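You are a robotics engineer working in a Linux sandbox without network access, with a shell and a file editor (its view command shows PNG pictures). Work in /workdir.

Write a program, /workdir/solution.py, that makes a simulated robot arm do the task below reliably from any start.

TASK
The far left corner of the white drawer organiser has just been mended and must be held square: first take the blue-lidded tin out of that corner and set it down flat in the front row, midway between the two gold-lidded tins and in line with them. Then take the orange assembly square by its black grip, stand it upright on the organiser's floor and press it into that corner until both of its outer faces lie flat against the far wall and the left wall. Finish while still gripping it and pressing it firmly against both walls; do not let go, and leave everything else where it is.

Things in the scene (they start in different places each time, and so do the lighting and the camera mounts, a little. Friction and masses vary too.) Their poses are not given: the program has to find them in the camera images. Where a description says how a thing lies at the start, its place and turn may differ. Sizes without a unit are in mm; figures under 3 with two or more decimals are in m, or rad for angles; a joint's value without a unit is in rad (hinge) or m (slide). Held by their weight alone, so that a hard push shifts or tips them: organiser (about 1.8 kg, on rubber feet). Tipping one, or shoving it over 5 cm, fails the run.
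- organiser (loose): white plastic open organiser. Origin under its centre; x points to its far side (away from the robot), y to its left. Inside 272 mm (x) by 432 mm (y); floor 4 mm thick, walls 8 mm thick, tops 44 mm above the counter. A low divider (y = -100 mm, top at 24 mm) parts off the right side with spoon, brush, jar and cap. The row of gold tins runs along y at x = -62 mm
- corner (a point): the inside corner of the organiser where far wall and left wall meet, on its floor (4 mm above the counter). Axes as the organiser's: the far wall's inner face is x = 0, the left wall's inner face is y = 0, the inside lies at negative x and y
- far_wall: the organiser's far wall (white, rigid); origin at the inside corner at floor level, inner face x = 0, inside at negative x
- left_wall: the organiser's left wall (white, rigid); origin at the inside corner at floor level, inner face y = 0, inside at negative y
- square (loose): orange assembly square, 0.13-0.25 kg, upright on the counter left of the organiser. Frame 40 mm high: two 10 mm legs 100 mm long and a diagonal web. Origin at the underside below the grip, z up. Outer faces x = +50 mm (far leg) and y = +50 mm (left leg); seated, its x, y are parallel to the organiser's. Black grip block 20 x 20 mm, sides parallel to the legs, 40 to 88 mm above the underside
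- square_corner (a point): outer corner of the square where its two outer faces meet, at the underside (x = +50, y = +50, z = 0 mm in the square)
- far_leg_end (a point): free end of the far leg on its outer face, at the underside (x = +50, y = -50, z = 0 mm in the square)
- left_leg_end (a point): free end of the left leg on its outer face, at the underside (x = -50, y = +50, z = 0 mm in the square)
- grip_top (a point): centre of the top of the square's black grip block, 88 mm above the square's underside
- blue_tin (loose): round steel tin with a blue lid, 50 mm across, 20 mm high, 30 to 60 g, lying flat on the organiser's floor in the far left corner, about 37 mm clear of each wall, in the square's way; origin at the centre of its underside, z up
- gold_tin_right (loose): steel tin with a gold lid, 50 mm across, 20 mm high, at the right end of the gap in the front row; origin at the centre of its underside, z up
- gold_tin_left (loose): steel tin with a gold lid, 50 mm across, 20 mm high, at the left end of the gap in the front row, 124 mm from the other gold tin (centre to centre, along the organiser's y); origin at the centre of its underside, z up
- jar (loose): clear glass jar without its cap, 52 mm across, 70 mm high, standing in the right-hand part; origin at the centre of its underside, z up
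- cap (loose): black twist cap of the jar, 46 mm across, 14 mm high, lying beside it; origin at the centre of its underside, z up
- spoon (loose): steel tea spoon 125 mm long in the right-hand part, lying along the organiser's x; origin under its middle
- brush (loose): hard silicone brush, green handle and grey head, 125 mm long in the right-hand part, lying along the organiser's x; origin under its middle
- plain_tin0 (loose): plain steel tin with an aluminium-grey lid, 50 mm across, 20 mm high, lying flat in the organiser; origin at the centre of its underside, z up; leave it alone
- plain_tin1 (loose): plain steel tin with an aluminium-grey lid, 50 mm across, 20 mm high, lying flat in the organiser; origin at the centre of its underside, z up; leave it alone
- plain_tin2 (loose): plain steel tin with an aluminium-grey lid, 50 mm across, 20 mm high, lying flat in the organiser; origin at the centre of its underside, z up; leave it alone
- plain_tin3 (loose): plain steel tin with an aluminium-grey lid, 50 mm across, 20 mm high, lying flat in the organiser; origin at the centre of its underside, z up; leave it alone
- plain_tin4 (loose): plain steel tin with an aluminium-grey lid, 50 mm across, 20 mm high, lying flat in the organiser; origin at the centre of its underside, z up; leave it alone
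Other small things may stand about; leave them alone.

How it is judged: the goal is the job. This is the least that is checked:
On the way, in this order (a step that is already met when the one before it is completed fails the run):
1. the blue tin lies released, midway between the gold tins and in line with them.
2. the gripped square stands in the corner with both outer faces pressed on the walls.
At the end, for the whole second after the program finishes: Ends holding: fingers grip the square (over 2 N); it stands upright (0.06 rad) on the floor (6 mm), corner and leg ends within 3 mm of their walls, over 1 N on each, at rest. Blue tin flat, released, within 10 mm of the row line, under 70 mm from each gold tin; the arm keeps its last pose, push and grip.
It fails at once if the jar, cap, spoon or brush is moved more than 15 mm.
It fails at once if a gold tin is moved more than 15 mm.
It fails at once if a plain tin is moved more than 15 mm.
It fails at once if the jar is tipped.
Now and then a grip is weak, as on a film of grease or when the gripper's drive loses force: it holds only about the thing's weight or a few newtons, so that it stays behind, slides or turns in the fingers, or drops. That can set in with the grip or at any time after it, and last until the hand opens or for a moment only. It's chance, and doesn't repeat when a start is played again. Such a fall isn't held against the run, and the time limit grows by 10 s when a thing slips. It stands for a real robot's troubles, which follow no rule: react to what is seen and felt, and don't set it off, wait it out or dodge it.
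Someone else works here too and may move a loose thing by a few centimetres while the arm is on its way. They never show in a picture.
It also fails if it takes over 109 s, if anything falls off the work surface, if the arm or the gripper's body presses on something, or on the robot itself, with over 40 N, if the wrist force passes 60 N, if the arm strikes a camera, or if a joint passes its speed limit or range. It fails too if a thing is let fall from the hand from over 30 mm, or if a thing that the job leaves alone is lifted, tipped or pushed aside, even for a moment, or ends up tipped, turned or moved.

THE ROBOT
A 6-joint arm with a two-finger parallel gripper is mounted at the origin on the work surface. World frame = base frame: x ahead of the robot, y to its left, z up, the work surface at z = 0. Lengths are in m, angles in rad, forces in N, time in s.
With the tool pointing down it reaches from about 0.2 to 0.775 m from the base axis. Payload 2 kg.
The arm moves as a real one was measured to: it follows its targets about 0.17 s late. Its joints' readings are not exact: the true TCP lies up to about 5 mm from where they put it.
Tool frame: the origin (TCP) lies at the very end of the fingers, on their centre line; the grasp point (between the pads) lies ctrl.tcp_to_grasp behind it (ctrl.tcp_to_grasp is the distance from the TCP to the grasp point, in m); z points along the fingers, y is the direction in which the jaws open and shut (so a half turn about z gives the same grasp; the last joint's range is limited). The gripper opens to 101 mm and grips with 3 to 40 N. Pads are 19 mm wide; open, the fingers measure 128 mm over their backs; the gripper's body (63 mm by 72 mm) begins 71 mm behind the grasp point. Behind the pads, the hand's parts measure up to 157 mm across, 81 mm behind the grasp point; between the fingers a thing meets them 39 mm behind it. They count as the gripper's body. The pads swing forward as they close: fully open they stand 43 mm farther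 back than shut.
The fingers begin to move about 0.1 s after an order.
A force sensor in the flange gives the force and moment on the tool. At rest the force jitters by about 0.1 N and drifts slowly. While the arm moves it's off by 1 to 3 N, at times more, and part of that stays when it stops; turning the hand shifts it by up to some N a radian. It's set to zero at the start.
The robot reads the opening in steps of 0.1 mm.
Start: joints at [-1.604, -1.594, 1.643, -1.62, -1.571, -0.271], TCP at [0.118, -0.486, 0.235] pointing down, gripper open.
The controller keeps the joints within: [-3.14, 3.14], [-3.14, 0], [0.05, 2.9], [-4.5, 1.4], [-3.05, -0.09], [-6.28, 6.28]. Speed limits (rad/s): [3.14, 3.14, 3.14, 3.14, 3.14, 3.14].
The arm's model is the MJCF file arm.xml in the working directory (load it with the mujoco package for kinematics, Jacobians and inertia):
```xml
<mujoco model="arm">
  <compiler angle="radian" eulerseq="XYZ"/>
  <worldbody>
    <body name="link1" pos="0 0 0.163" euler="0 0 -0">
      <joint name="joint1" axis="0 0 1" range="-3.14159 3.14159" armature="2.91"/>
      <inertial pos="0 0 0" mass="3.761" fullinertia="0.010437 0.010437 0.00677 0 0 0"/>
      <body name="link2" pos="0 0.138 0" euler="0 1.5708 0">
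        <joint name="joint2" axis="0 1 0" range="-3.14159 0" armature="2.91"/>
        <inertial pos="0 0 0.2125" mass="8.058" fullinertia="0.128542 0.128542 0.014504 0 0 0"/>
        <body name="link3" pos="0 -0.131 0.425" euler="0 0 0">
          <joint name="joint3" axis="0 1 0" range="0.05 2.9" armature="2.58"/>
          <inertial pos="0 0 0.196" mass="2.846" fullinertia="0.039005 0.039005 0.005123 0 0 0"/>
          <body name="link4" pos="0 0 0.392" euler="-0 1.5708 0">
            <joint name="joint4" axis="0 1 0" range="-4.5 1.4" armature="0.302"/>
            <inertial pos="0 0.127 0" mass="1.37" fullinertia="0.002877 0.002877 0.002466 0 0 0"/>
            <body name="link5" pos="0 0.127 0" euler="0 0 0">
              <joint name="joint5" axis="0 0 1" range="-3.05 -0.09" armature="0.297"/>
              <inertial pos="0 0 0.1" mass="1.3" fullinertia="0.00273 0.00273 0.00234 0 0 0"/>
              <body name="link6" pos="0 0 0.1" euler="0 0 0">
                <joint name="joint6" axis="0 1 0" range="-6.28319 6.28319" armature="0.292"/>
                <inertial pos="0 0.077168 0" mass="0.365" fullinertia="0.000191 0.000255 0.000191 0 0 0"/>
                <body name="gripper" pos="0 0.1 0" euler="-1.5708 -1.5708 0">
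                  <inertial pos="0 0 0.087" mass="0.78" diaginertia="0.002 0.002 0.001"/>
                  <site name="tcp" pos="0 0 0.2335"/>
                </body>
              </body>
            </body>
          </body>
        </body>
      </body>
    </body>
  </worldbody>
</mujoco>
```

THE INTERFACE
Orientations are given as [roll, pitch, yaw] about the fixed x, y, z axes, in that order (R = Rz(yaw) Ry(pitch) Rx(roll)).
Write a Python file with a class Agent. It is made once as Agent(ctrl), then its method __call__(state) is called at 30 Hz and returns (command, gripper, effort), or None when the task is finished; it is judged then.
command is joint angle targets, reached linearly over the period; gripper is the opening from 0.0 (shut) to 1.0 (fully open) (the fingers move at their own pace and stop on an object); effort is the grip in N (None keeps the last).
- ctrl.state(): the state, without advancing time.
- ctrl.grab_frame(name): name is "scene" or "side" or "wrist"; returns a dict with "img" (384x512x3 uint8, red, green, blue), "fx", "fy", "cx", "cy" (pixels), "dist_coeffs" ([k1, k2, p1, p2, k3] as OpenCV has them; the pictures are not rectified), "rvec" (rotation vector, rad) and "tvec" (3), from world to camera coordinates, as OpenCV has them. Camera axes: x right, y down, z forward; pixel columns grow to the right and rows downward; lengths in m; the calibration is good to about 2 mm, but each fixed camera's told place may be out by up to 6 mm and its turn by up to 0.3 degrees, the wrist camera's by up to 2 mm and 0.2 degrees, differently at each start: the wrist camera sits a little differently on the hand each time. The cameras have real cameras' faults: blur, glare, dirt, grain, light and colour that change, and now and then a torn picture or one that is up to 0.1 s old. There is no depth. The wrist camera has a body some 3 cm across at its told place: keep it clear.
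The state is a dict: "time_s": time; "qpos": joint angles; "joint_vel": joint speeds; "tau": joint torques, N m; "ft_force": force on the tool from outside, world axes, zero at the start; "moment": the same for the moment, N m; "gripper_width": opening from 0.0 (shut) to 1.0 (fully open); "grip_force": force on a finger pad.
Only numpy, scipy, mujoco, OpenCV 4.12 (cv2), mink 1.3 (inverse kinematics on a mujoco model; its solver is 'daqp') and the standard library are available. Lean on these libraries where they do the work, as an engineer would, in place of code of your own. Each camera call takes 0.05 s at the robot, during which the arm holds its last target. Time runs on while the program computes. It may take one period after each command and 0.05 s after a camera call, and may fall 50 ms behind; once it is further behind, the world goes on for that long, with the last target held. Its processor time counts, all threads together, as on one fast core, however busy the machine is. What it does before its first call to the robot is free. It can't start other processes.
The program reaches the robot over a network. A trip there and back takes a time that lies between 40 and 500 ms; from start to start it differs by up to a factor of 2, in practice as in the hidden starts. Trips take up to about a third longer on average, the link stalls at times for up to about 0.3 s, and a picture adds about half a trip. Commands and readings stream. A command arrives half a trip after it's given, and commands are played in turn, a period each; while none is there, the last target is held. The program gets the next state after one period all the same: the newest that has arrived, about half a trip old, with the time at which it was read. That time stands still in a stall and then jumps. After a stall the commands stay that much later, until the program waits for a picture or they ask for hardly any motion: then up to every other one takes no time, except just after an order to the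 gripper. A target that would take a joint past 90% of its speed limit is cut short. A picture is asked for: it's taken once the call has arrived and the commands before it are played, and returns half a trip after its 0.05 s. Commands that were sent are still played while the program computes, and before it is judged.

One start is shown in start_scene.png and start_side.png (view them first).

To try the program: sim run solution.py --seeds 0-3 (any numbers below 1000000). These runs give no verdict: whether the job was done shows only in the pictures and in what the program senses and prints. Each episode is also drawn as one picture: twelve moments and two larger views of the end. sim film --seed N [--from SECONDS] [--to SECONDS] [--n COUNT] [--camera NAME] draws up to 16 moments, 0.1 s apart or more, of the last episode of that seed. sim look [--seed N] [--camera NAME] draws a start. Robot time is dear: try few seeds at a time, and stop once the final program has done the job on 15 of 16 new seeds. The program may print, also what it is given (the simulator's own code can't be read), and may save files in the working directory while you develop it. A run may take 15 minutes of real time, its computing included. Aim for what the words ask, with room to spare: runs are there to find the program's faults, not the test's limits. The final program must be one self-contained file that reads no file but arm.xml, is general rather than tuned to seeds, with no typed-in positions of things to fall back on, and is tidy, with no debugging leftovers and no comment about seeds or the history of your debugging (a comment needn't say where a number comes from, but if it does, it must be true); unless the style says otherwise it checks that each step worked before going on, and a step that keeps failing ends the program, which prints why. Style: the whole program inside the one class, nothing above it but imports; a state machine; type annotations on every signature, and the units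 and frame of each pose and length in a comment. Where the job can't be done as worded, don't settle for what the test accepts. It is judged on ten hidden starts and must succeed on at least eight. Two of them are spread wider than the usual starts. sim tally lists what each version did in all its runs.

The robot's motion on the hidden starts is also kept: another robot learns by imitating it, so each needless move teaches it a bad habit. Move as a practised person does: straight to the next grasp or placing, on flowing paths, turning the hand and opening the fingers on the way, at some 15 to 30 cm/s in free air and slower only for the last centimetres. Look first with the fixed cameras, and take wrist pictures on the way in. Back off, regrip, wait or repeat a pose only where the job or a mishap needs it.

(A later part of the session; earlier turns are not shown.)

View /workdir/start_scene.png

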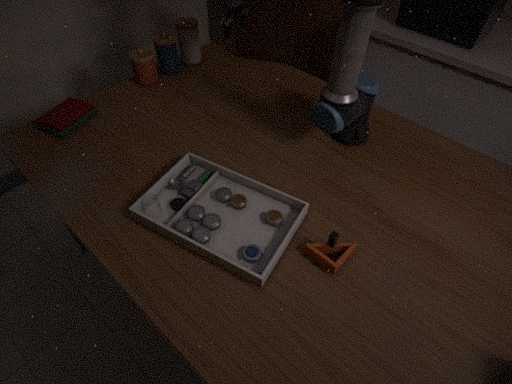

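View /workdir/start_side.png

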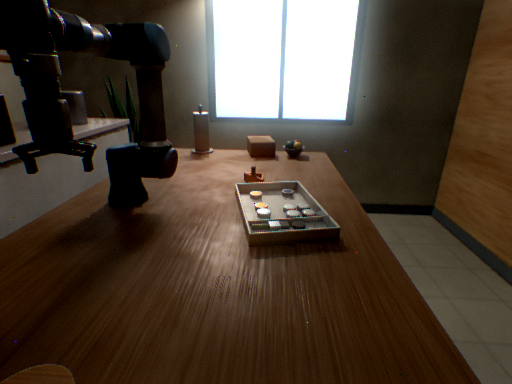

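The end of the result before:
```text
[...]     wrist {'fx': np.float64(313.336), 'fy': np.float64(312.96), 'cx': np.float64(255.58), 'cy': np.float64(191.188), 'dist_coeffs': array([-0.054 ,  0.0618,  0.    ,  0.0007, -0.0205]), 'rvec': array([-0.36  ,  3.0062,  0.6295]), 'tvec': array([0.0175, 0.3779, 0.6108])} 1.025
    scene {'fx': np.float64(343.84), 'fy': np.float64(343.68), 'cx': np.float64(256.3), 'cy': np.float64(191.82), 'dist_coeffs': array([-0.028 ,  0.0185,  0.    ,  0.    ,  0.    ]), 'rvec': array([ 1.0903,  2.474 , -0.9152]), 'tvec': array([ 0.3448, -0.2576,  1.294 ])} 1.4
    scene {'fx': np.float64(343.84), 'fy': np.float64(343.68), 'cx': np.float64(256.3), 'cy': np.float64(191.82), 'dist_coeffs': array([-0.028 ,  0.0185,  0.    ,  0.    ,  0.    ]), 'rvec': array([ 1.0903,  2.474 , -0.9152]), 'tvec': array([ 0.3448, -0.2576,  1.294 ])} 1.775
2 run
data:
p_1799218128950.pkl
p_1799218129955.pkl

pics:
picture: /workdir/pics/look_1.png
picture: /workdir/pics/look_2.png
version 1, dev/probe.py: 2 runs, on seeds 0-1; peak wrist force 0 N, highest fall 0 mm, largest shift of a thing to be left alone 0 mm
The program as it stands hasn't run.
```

```bash
cd /workdir; cat > dev/k.py <<'E'
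import numpy as np, mujoco, pickle, glob, cv2
np.set_printoptions(precision=4,suppress=True)
m=mujoco.MjModel.from_xml_path('arm.xml'); d=mujoco.MjData(m)
def fk(q):
    d.qpos[:]=q; mujoco.mj_kinematics(m,d); return d.site_xpos[0].copy(), d.site_xmat[0].reshape(3,3).copy()
if __name__=='__main__':
  ims=[]
  for f in sorted(glob.glob('data/p_*')):
    D=pickle.load(open(f,'rb')); p,R=fk(D['st']['qpos']); print(p,R)
    for n in('scene','side','wrist'):
        F=D[n][0]; Rc=cv2.Rodrigues(F['rvec'])[0]; c=-Rc.T@F['tvec']; print(n,c,Rc[2])
    print('cam in tool',R.T@(c-p)); print(R.T@Rc.T)
    ims.append(np.hstack([D[n][0]['img'] for n in('scene','side','wrist')]))
  cv2.imwrite('pics/a.png',np.vstack(ims)[...,::-1])
E
python dev/k.py
```

View /workdir/pics/a.png

View /workdir/pics/look_1.png

```text
[ 0.1178 -0.4859  0.235 ] [[ 0.2356 -0.9719  0.    ]
 [-0.9719 -0.2356 -0.    ]
 [ 0.     -0.     -1.    ]]
scene [1.0041 0.4415 0.8102] [-0.4856 -0.4362 -0.7576]
side [ 0.5716 -1.0806  0.4505] [-0.0278  0.945  -0.3259]
wrist [ 0.1568 -0.5703  0.4078] [-0.0952  0.3898 -0.916 ]
cam in tool [ 0.0912 -0.0181 -0.1728]
[[ 0.0007 -0.9159 -0.4013]
 [ 1.      0.0004  0.0007]
 [-0.0004 -0.4013  0.9159]]
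[ 0.1178 -0.4859  0.235 ] [[ 0.2356 -0.9718 -0.    ]
 [-0.9718 -0.2356  0.0001]
 [-0.0001 -0.     -1.    ]]
scene [1.0013 0.4629 0.8486] [-0.4675 -0.45   -0.7609]
side [ 0.572  -1.0949  0.4361] [-0.0264  0.9499 -0.3114]
wrist [ 0.1568 -0.5703  0.4078] [-0.0952  0.3898 -0.916 ]
cam in tool [ 0.0913 -0.0181 -0.1728]
[[ 0.0006 -0.916  -0.4012]
 [ 1.      0.0004  0.0006]
 [-0.0004 -0.4012  0.916 ]]
```

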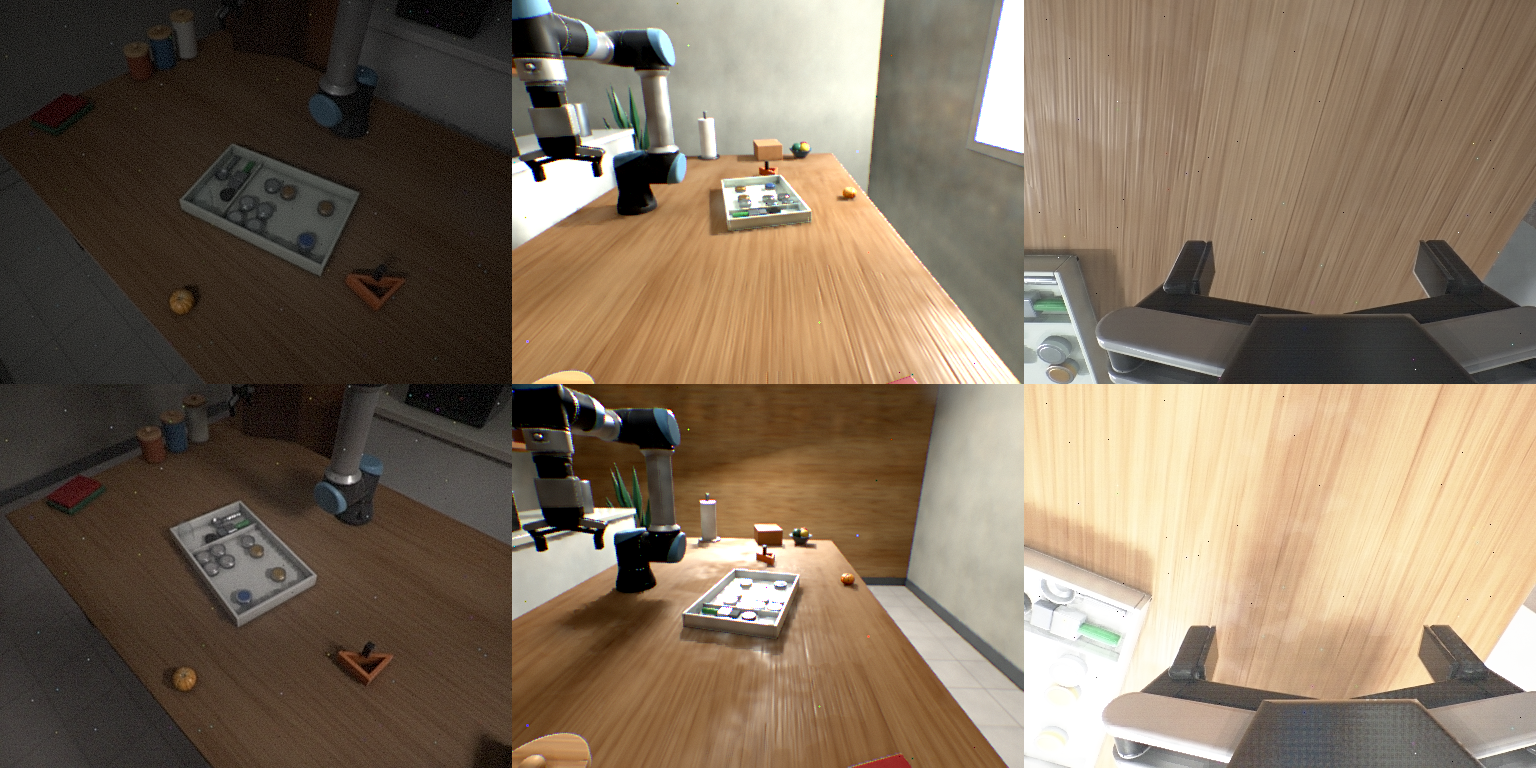

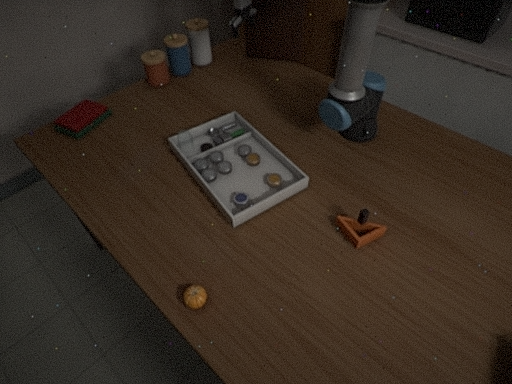

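```bash
cd /workdir; for s in $(seq 4 19); do sim look --seed $s --camera scene; done > /tmp/l.txt; python - <<'E'
import cv2,numpy as np
fs=[l.split()[1] for l in open('/tmp/l.txt')]
ims=[cv2.imread(f) for f in fs]; print(ims[0].shape)
ims=[(255*(i/255.)**0.65).astype(np.uint8) for i in ims]
cv2.imwrite('pics/a.png',np.vstack([np.hstack(ims[i:i+4]) for i in range(0,16,4)]))
E
```

View /workdir/pics/a.png

```text
(384, 512, 3)
```

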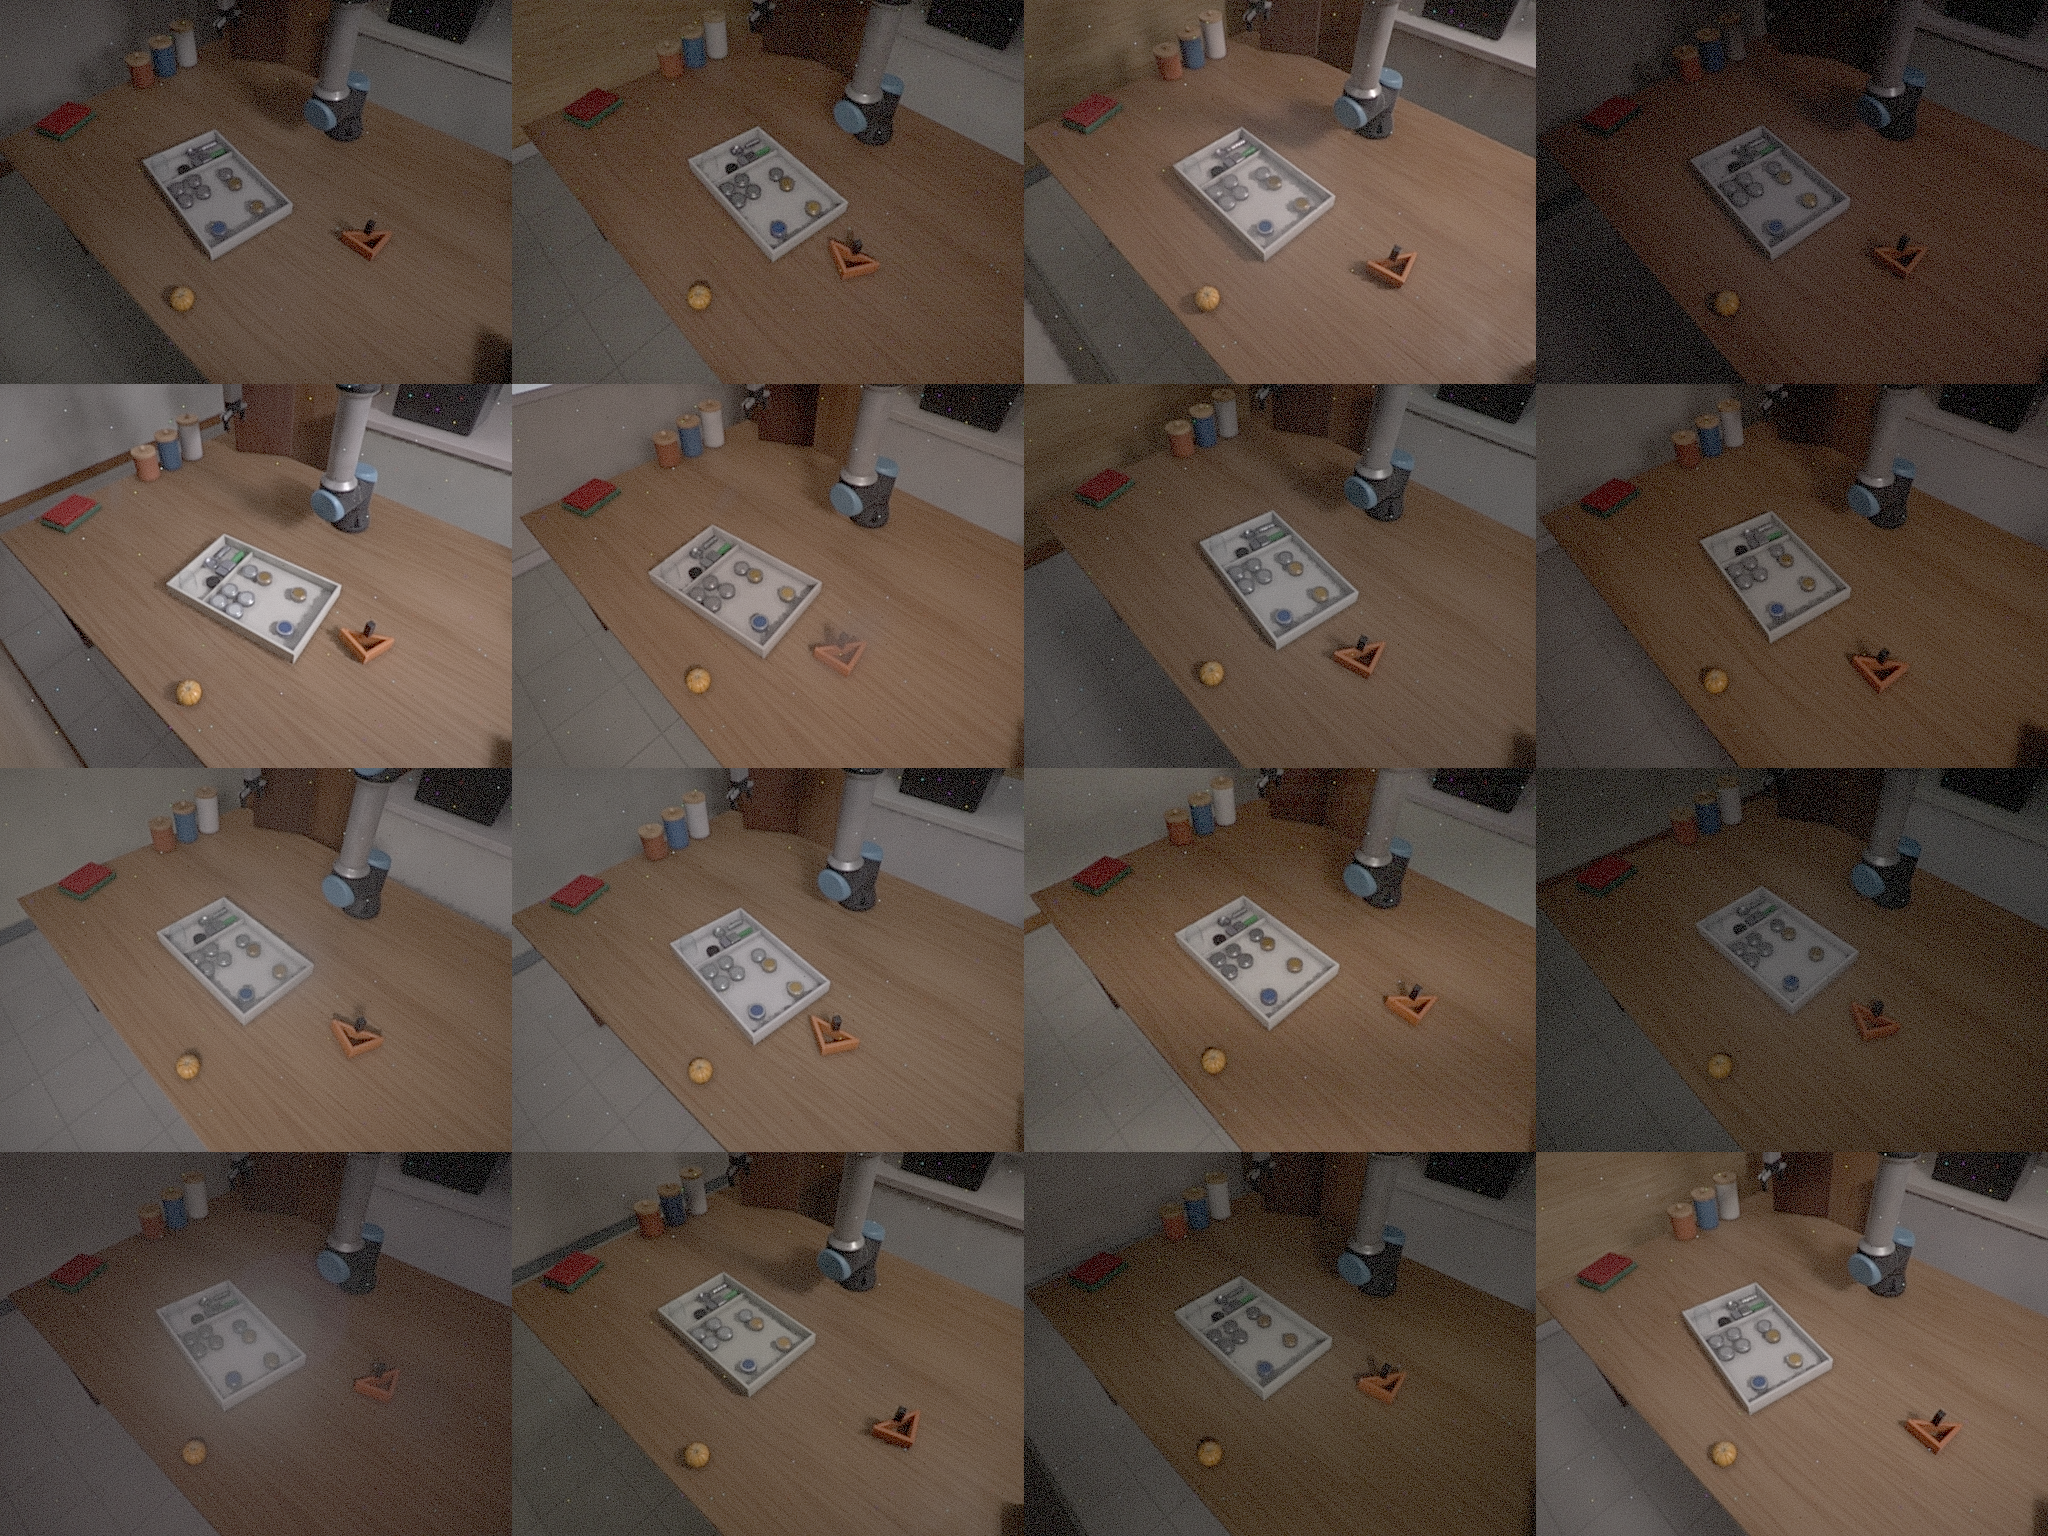

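```bash
cd /workdir; cp /tmp/l.txt data/looks.txt; cat > dev/collect.py <<'E'
import numpy as np, pickle, time, mujoco, cv2
from scipy.spatial.transform import Rotation as Ro
def proj(F,P):
    K=np.array([[F['fx'],0,F['cx']],[0,F['fy'],F['cy']],[0,0,1]])
    R=cv2.Rodrigues(F['rvec'])[0]; c=P@R.T+F['tvec']; x=c[...,0]/c[...,2]; y=c[...,1]/c[...,2]
    k1,k2,p1,p2,k3=F['dist_coeffs']; r=x*x+y*y; g=1+r*(k1+r*(k2+r*k3))
    return np.stack([F['fx']*(x*g+2*p1*x*y+p2*(r+2*x*x))+F['cx'],F['fy']*(y*g+p1*(r+2*y*y)+2*p2*x*y)+F['cy']],-1).astype(np.float32)
def coarse(F):
    xs=np.arange(0.1,0.9,0.005); ys=np.arange(-0.5,0.75,0.005)
    P=np.stack([*np.meshgrid(xs,ys,indexing='ij'),np.full((len(xs),len(ys)),0.03)],-1)
    im=cv2.GaussianBlur(cv2.medianBlur(F['img'],3).astype(np.float32),(0,0),1.0)
    o=cv2.remap(im,proj(F,P),None,cv2.INTER_LINEAR,borderMode=cv2.BORDER_REPLICATE)
    w=np.log(o[...,2]+5)*2-np.log(o[...,0]+5)
    g=np.arange(-58,59)*0.005; X,Y=np.meshgrid(g,g,indexing='ij'); best=(-1e9,)
    for a in np.radians(np.arange(-45,46,3)):
        u=X*np.cos(a)+Y*np.sin(a); v=-X*np.sin(a)+Y*np.cos(a); d=np.maximum(abs(u)-.146,abs(v)-.226)
        i=(d<0)&(d>-.03); e=(d>0)&(d<.03); T=(i/i.sum()-e/e.sum()).astype(np.float32)
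        s=cv2.filter2D(w,-1,T); k=np.unravel_index(s.argmax(),s.shape)
        if s[k]>best[0]: best=(s[k],xs[k[0]],ys[k[1]],a)
    r=np.log(o[...,0]+5)-np.log(o[...,1]+5); r=cv2.GaussianBlur(r,(0,0),4)-cv2.GaussianBlur(r,(0,0),15)
    r[:,ys<best[2]+0.22]=-1; r[xs<0.25]=-1; r[xs>0.72]=-1
    k=np.unravel_index(r.argmax(),r.shape)
    return best[1:],(xs[k[0]]-.015,ys[k[1]]-.015)
class Agent:
    def __init__(s, ctrl):
        s.c=ctrl; s.m=mujoco.MjModel.from_xml_path('arm.xml'); s.d=mujoco.MjData(s.m); s.g=s.run(); s.D=[]
    def fk(s,q):
        s.d.qpos[:]=q; mujoco.mj_kinematics(s.m,s.d); mujoco.mj_comPos(s.m,s.d); return s.d.site_xpos[0].copy(), s.d.site_xmat[0].reshape(3,3).copy()
    def ik(s,q,p,yaw):
        R=Ro.from_euler('xyz',[np.pi,0,yaw]).as_matrix(); q=q.copy(); J=np.zeros((6,6))
        for _ in range(4):
            a,b=s.fk(q); mujoco.mj_jacSite(s.m,s.d,J[:3],J[3:],0)
            q+=np.linalg.solve(J,np.r_[p-a,Ro.from_matrix(R@b.T).as_rotvec()])
        return q
    def go(s,p,yaw,w):
        a=s.x.copy(); b=np.r_[p,yaw]; n=int(max(np.linalg.norm(b[:3]-a[:3])/.25,abs(b[3]-a[3])/.8,.6)*30)
        for i in range(1,n+12):
            t=min(i/n,1); s.x=a+(b-a)*(3*t*t-2*t**3); s.q=s.ik(s.q,s.x[:3],s.x[3]); yield s.q,w,None
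    def pic(s,n,tag):
        F=s.c.grab_frame(n); s.D.append((tag,F,s.c.state())); return F
    def run(s):
        s.q=s.st['qpos'].copy(); p,R=s.fk(s.q); s.x=np.r_[p,np.arctan2(R[1,0],R[0,0])]
        F=s.pic('scene','scene'); s.pic('scene','scene2'); s.pic('side','side')
        (x,y,a),sq=coarse(F); print(x,y,a,sq)
        W=lambda u,v,z:np.array([x+u*np.cos(a)-v*np.sin(a),y+u*np.sin(a)+v*np.cos(a),z])
        yw=a-np.pi/2
        for tag,p,w in (('tinhi',W(.05,.12,.16),.72),('tinlo',W(.074,.154,.075),.72),('gap',W(-.062,.08,.075),.5),('sqhi',np.r_[sq,.19],.55),('sqlo',np.r_[sq,.115],.55)):
            if tag=='sqhi': yield from s.go(W(-.062,.1,.17),yw,w)
            yield from s.go(p,yw,w); s.pic('wrist',tag)
        s.pic('scene','scene3')
        pickle.dump(s.D,open('data/c_%d.pkl'%(time.time()*1000),'wb'))
    def __call__(s,state):
        s.st=state; return next(s.g,None)
E
python - <<'E'
import sys; sys.path.insert(0,'dev')
from collect import *
import glob
F=pickle.load(open(sorted(glob.glob('data/p_*'))[0],'rb'))['scene'][0]
for l in open('data/looks.txt'):
    F['img']=cv2.imread(l.split()[1])[...,::-1].copy(); t=time.time(); o,s=coarse(F); print(np.round(o,3),np.round(s,3),round(time.time()-t,3))
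E
```

```text
[ 0.56  -0.125 -0.209] [0.43  0.315] 0.846
[ 0.48  -0.045 -0.157] [0.515 0.295] 0.671
[ 0.53  -0.1   -0.052] [0.5   0.355] 0.588
[ 0.52  -0.1   -0.157] [0.495 0.315] 0.602
[0.53  0.015 0.157] [0.47  0.335] 0.598
[ 0.58  -0.075  0.105] [0.585 0.265] 0.557
[ 0.485 -0.045 -0.209] [0.56 0.31] 0.582
[ 0.51  -0.085 -0.209] [0.58  0.335] 0.597
[ 0.525 -0.09  -0.105] [0.515 0.34 ] 0.608
[ 0.555 -0.045 -0.157] [0.565 0.275] 0.641
[ 0.53  -0.095 -0.052] [0.36 0.36] 0.655
[ 0.475 -0.115 -0.052] [0.505 0.295] 0.67
[ 0.535 -0.105 -0.209] [0.4  0.31] 0.548
[ 0.51  -0.145 -0.052] [0.495 0.405] 0.604
[ 0.515 -0.125 -0.052] [0.415 0.285] 0.632
[ 0.56  -0.115 -0.209] [0.48  0.425] 0.562
```

```bash
cd /workdir; for s in 1 7 9 16 19; do sim run dev/collect.py --seeds $s; done; cat > dev/show.py <<'E'
import pickle,glob,cv2,numpy as np
rows=[]
for f in sorted(glob.glob('data/c_*')):
    D=pickle.load(open(f,'rb')); rows.append(np.hstack([F['img'] for t,F,s in D if t in('tinhi','tinlo','gap','sqhi','sqlo')]))
cv2.imwrite('pics/a.png',np.vstack(rows)[...,::-1])
E
python dev/show.py
```

View /workdir/pics/a.png

```text
seed 1: ran (13.67 s, 0.15 s of it while the program computed)
  peaks (forces smoothed over 0.04 s; joint_speed as a share of its limit): {'wrist_N': 1.59, 'joint_speed': 0.34}
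  printed:
    0.5000000000000003 0.035000000000000475 0.20943951023931956 (np.float64(0.5350000000000004), np.float64(0.3800000000000008))
seed 1 drawn, picture: /workdir/pics/film_3_1.png
1 run
seed 7: ran (13.77 s, 0.28 s of it while the program computed)
  peaks (forces smoothed over 0.04 s; joint_speed as a share of its limit): {'wrist_N': 1.58, 'joint_speed': 0.35}
  printed:
    0.5250000000000004 -0.13499999999999968 -0.15707963267948966 (np.float64(0.49500000000000033), np.float64(0.2900000000000007))
seed 7 drawn, picture: /workdir/pics/film_4_7.png
1 run
seed 9: ran (12.99 s, 0.12 s of it while the program computed)
  peaks (forces smoothed over 0.04 s; joint_speed as a share of its limit): {'wrist_N': 1.58, 'joint_speed': 0.3}; upsets: ['square was moved 22 mm at 9.4 s']
  printed:
    0.5900000000000004 -0.09499999999999964 0.15707963267948966 (np.float64(0.5800000000000004), np.float64(0.25500000000000067))
seed 9 drawn, picture: /workdir/pics/film_5_9.png
1 run
seed 16: ran (13.3 s, 0.12 s of it while the program computed)
  peaks (forces smoothed over 0.04 s; joint_speed as a share of its limit): {'wrist_N': 1.58, 'joint_speed': 0.35}; upsets: ['square was moved 20 mm at 9.1 s']
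  printed:
    0.5450000000000004 -0.13999999999999968 -0.20943951023931956 (np.float64(0.41000000000000025), np.float64(0.2950000000000007))
seed 16 drawn, picture: /workdir/pics/film_6_16.png
1 run
seed 19: ran (13.02 s, 0.12 s of it while the program computed)
  peaks (forces smoothed over 0.04 s; joint_speed as a share of its limit): {'wrist_N': 1.59, 'joint_speed': 0.35}
  printed:
    0.5500000000000004 -0.14499999999999968 -0.20943951023931956 (np.float64(0.4450000000000003), np.float64(0.43500000000000083))
seed 19 drawn, picture: /workdir/pics/film_7_19.png
1 run
```

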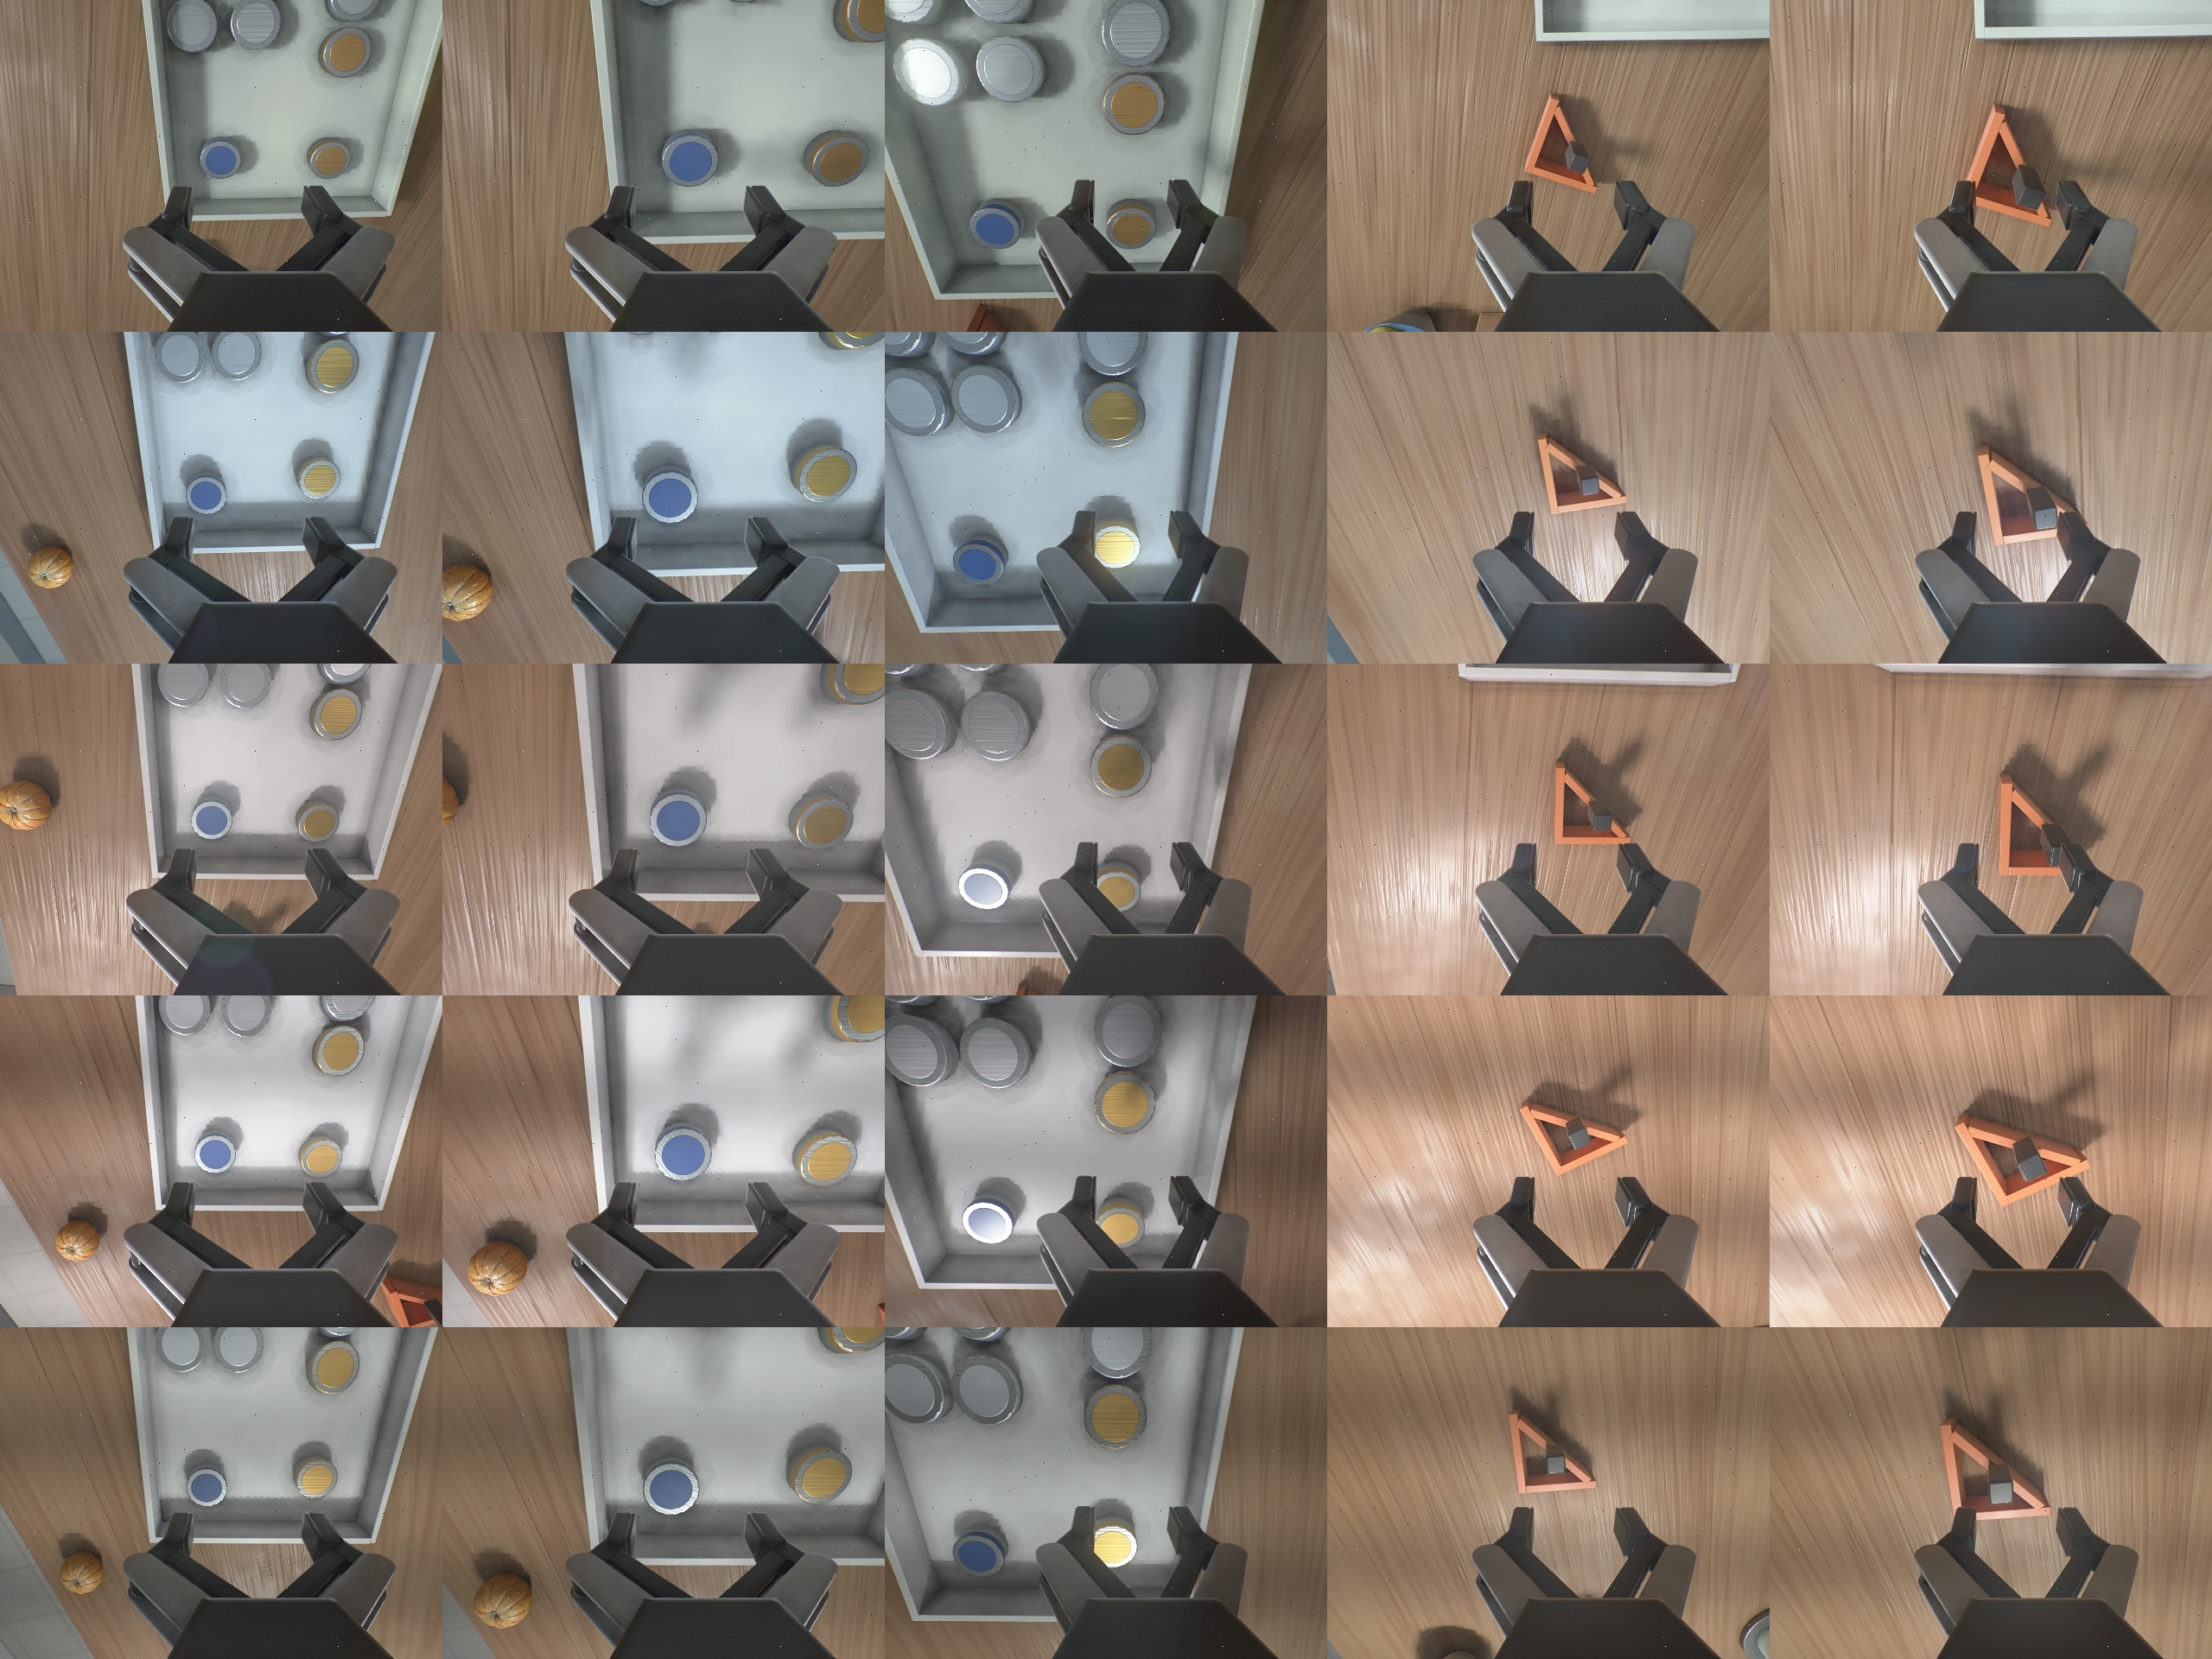

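```bash
cd /workdir; cat > dev/ortho.py <<'E'
import sys; sys.path.insert(0,'dev')
from collect import *; from k import fk
import glob
def ortho(F,c,z,half,res):
    g=np.arange(-half,half,res); X,Y=np.meshgrid(c[0]+g,c[1]+g,indexing='ij')
    return cv2.remap(F['img'],proj(F,np.stack([X,Y,0*X+z],-1)),None,cv2.INTER_CUBIC)
rows=[[],[],[]]
for f in sorted(glob.glob('data/c_*'))[:4]:
    D={t:(F,s) for t,F,s in pickle.load(open(f,'rb'))}
    F,s=D['tinlo']; p,R=fk(s['qpos']); rows[0].append(ortho(F,p,.024,.05,.0002)); print(s['gripper_width'],s['ft_force'],p)
    Rc=cv2.Rodrigues(F['rvec'])[0]; print(R.T@(-Rc.T@F['tvec']-p))
    F,s=D['sqhi']; p,R=fk(s['qpos']); rows[1].append(ortho(F,p,.04,.1,.0004))
    F,s=D['sqlo']; rows[2].append(ortho(F,p,.04,.1,.0004));print(s['gripper_width'],s['ft_force'])
cv2.imwrite('pics/a.png',np.vstack([np.hstack(r) for r in rows])[...,::-1])
E
python dev/ortho.py
```

View /workdir/pics/a.png

View /workdir/pics/film_5_9.png

```text
0.7194642857142858 [-0.7606  0.5478  0.1483] [0.5404 0.201  0.0751]
[ 0.0913 -0.018  -0.173 ]
0.5494642857142857 [-0.012   0.0227 -0.1513]
0.7194642857142858 [-0.271  -1.0838  0.6764] [0.6222 0.0055 0.075 ]
[ 0.0913 -0.018  -0.173 ]
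0.5494642857142857 [ 0.9483 -1.1682  0.3791]
0.7194642857142858 [-0.4533 -0.8162 -0.4826] [0.639  0.0686 0.075 ]
[ 0.0913 -0.018  -0.173 ]
0.5494642857142857 [-0.5061 -0.5504  0.1417]
0.7194642857142858 [-1.6437  0.0585  0.0704] [ 0.6493 -0.0048  0.075 ]
[ 0.0913 -0.018  -0.173 ]
0.5494642857142857 [-1.0487  0.3965  0.3417]
```

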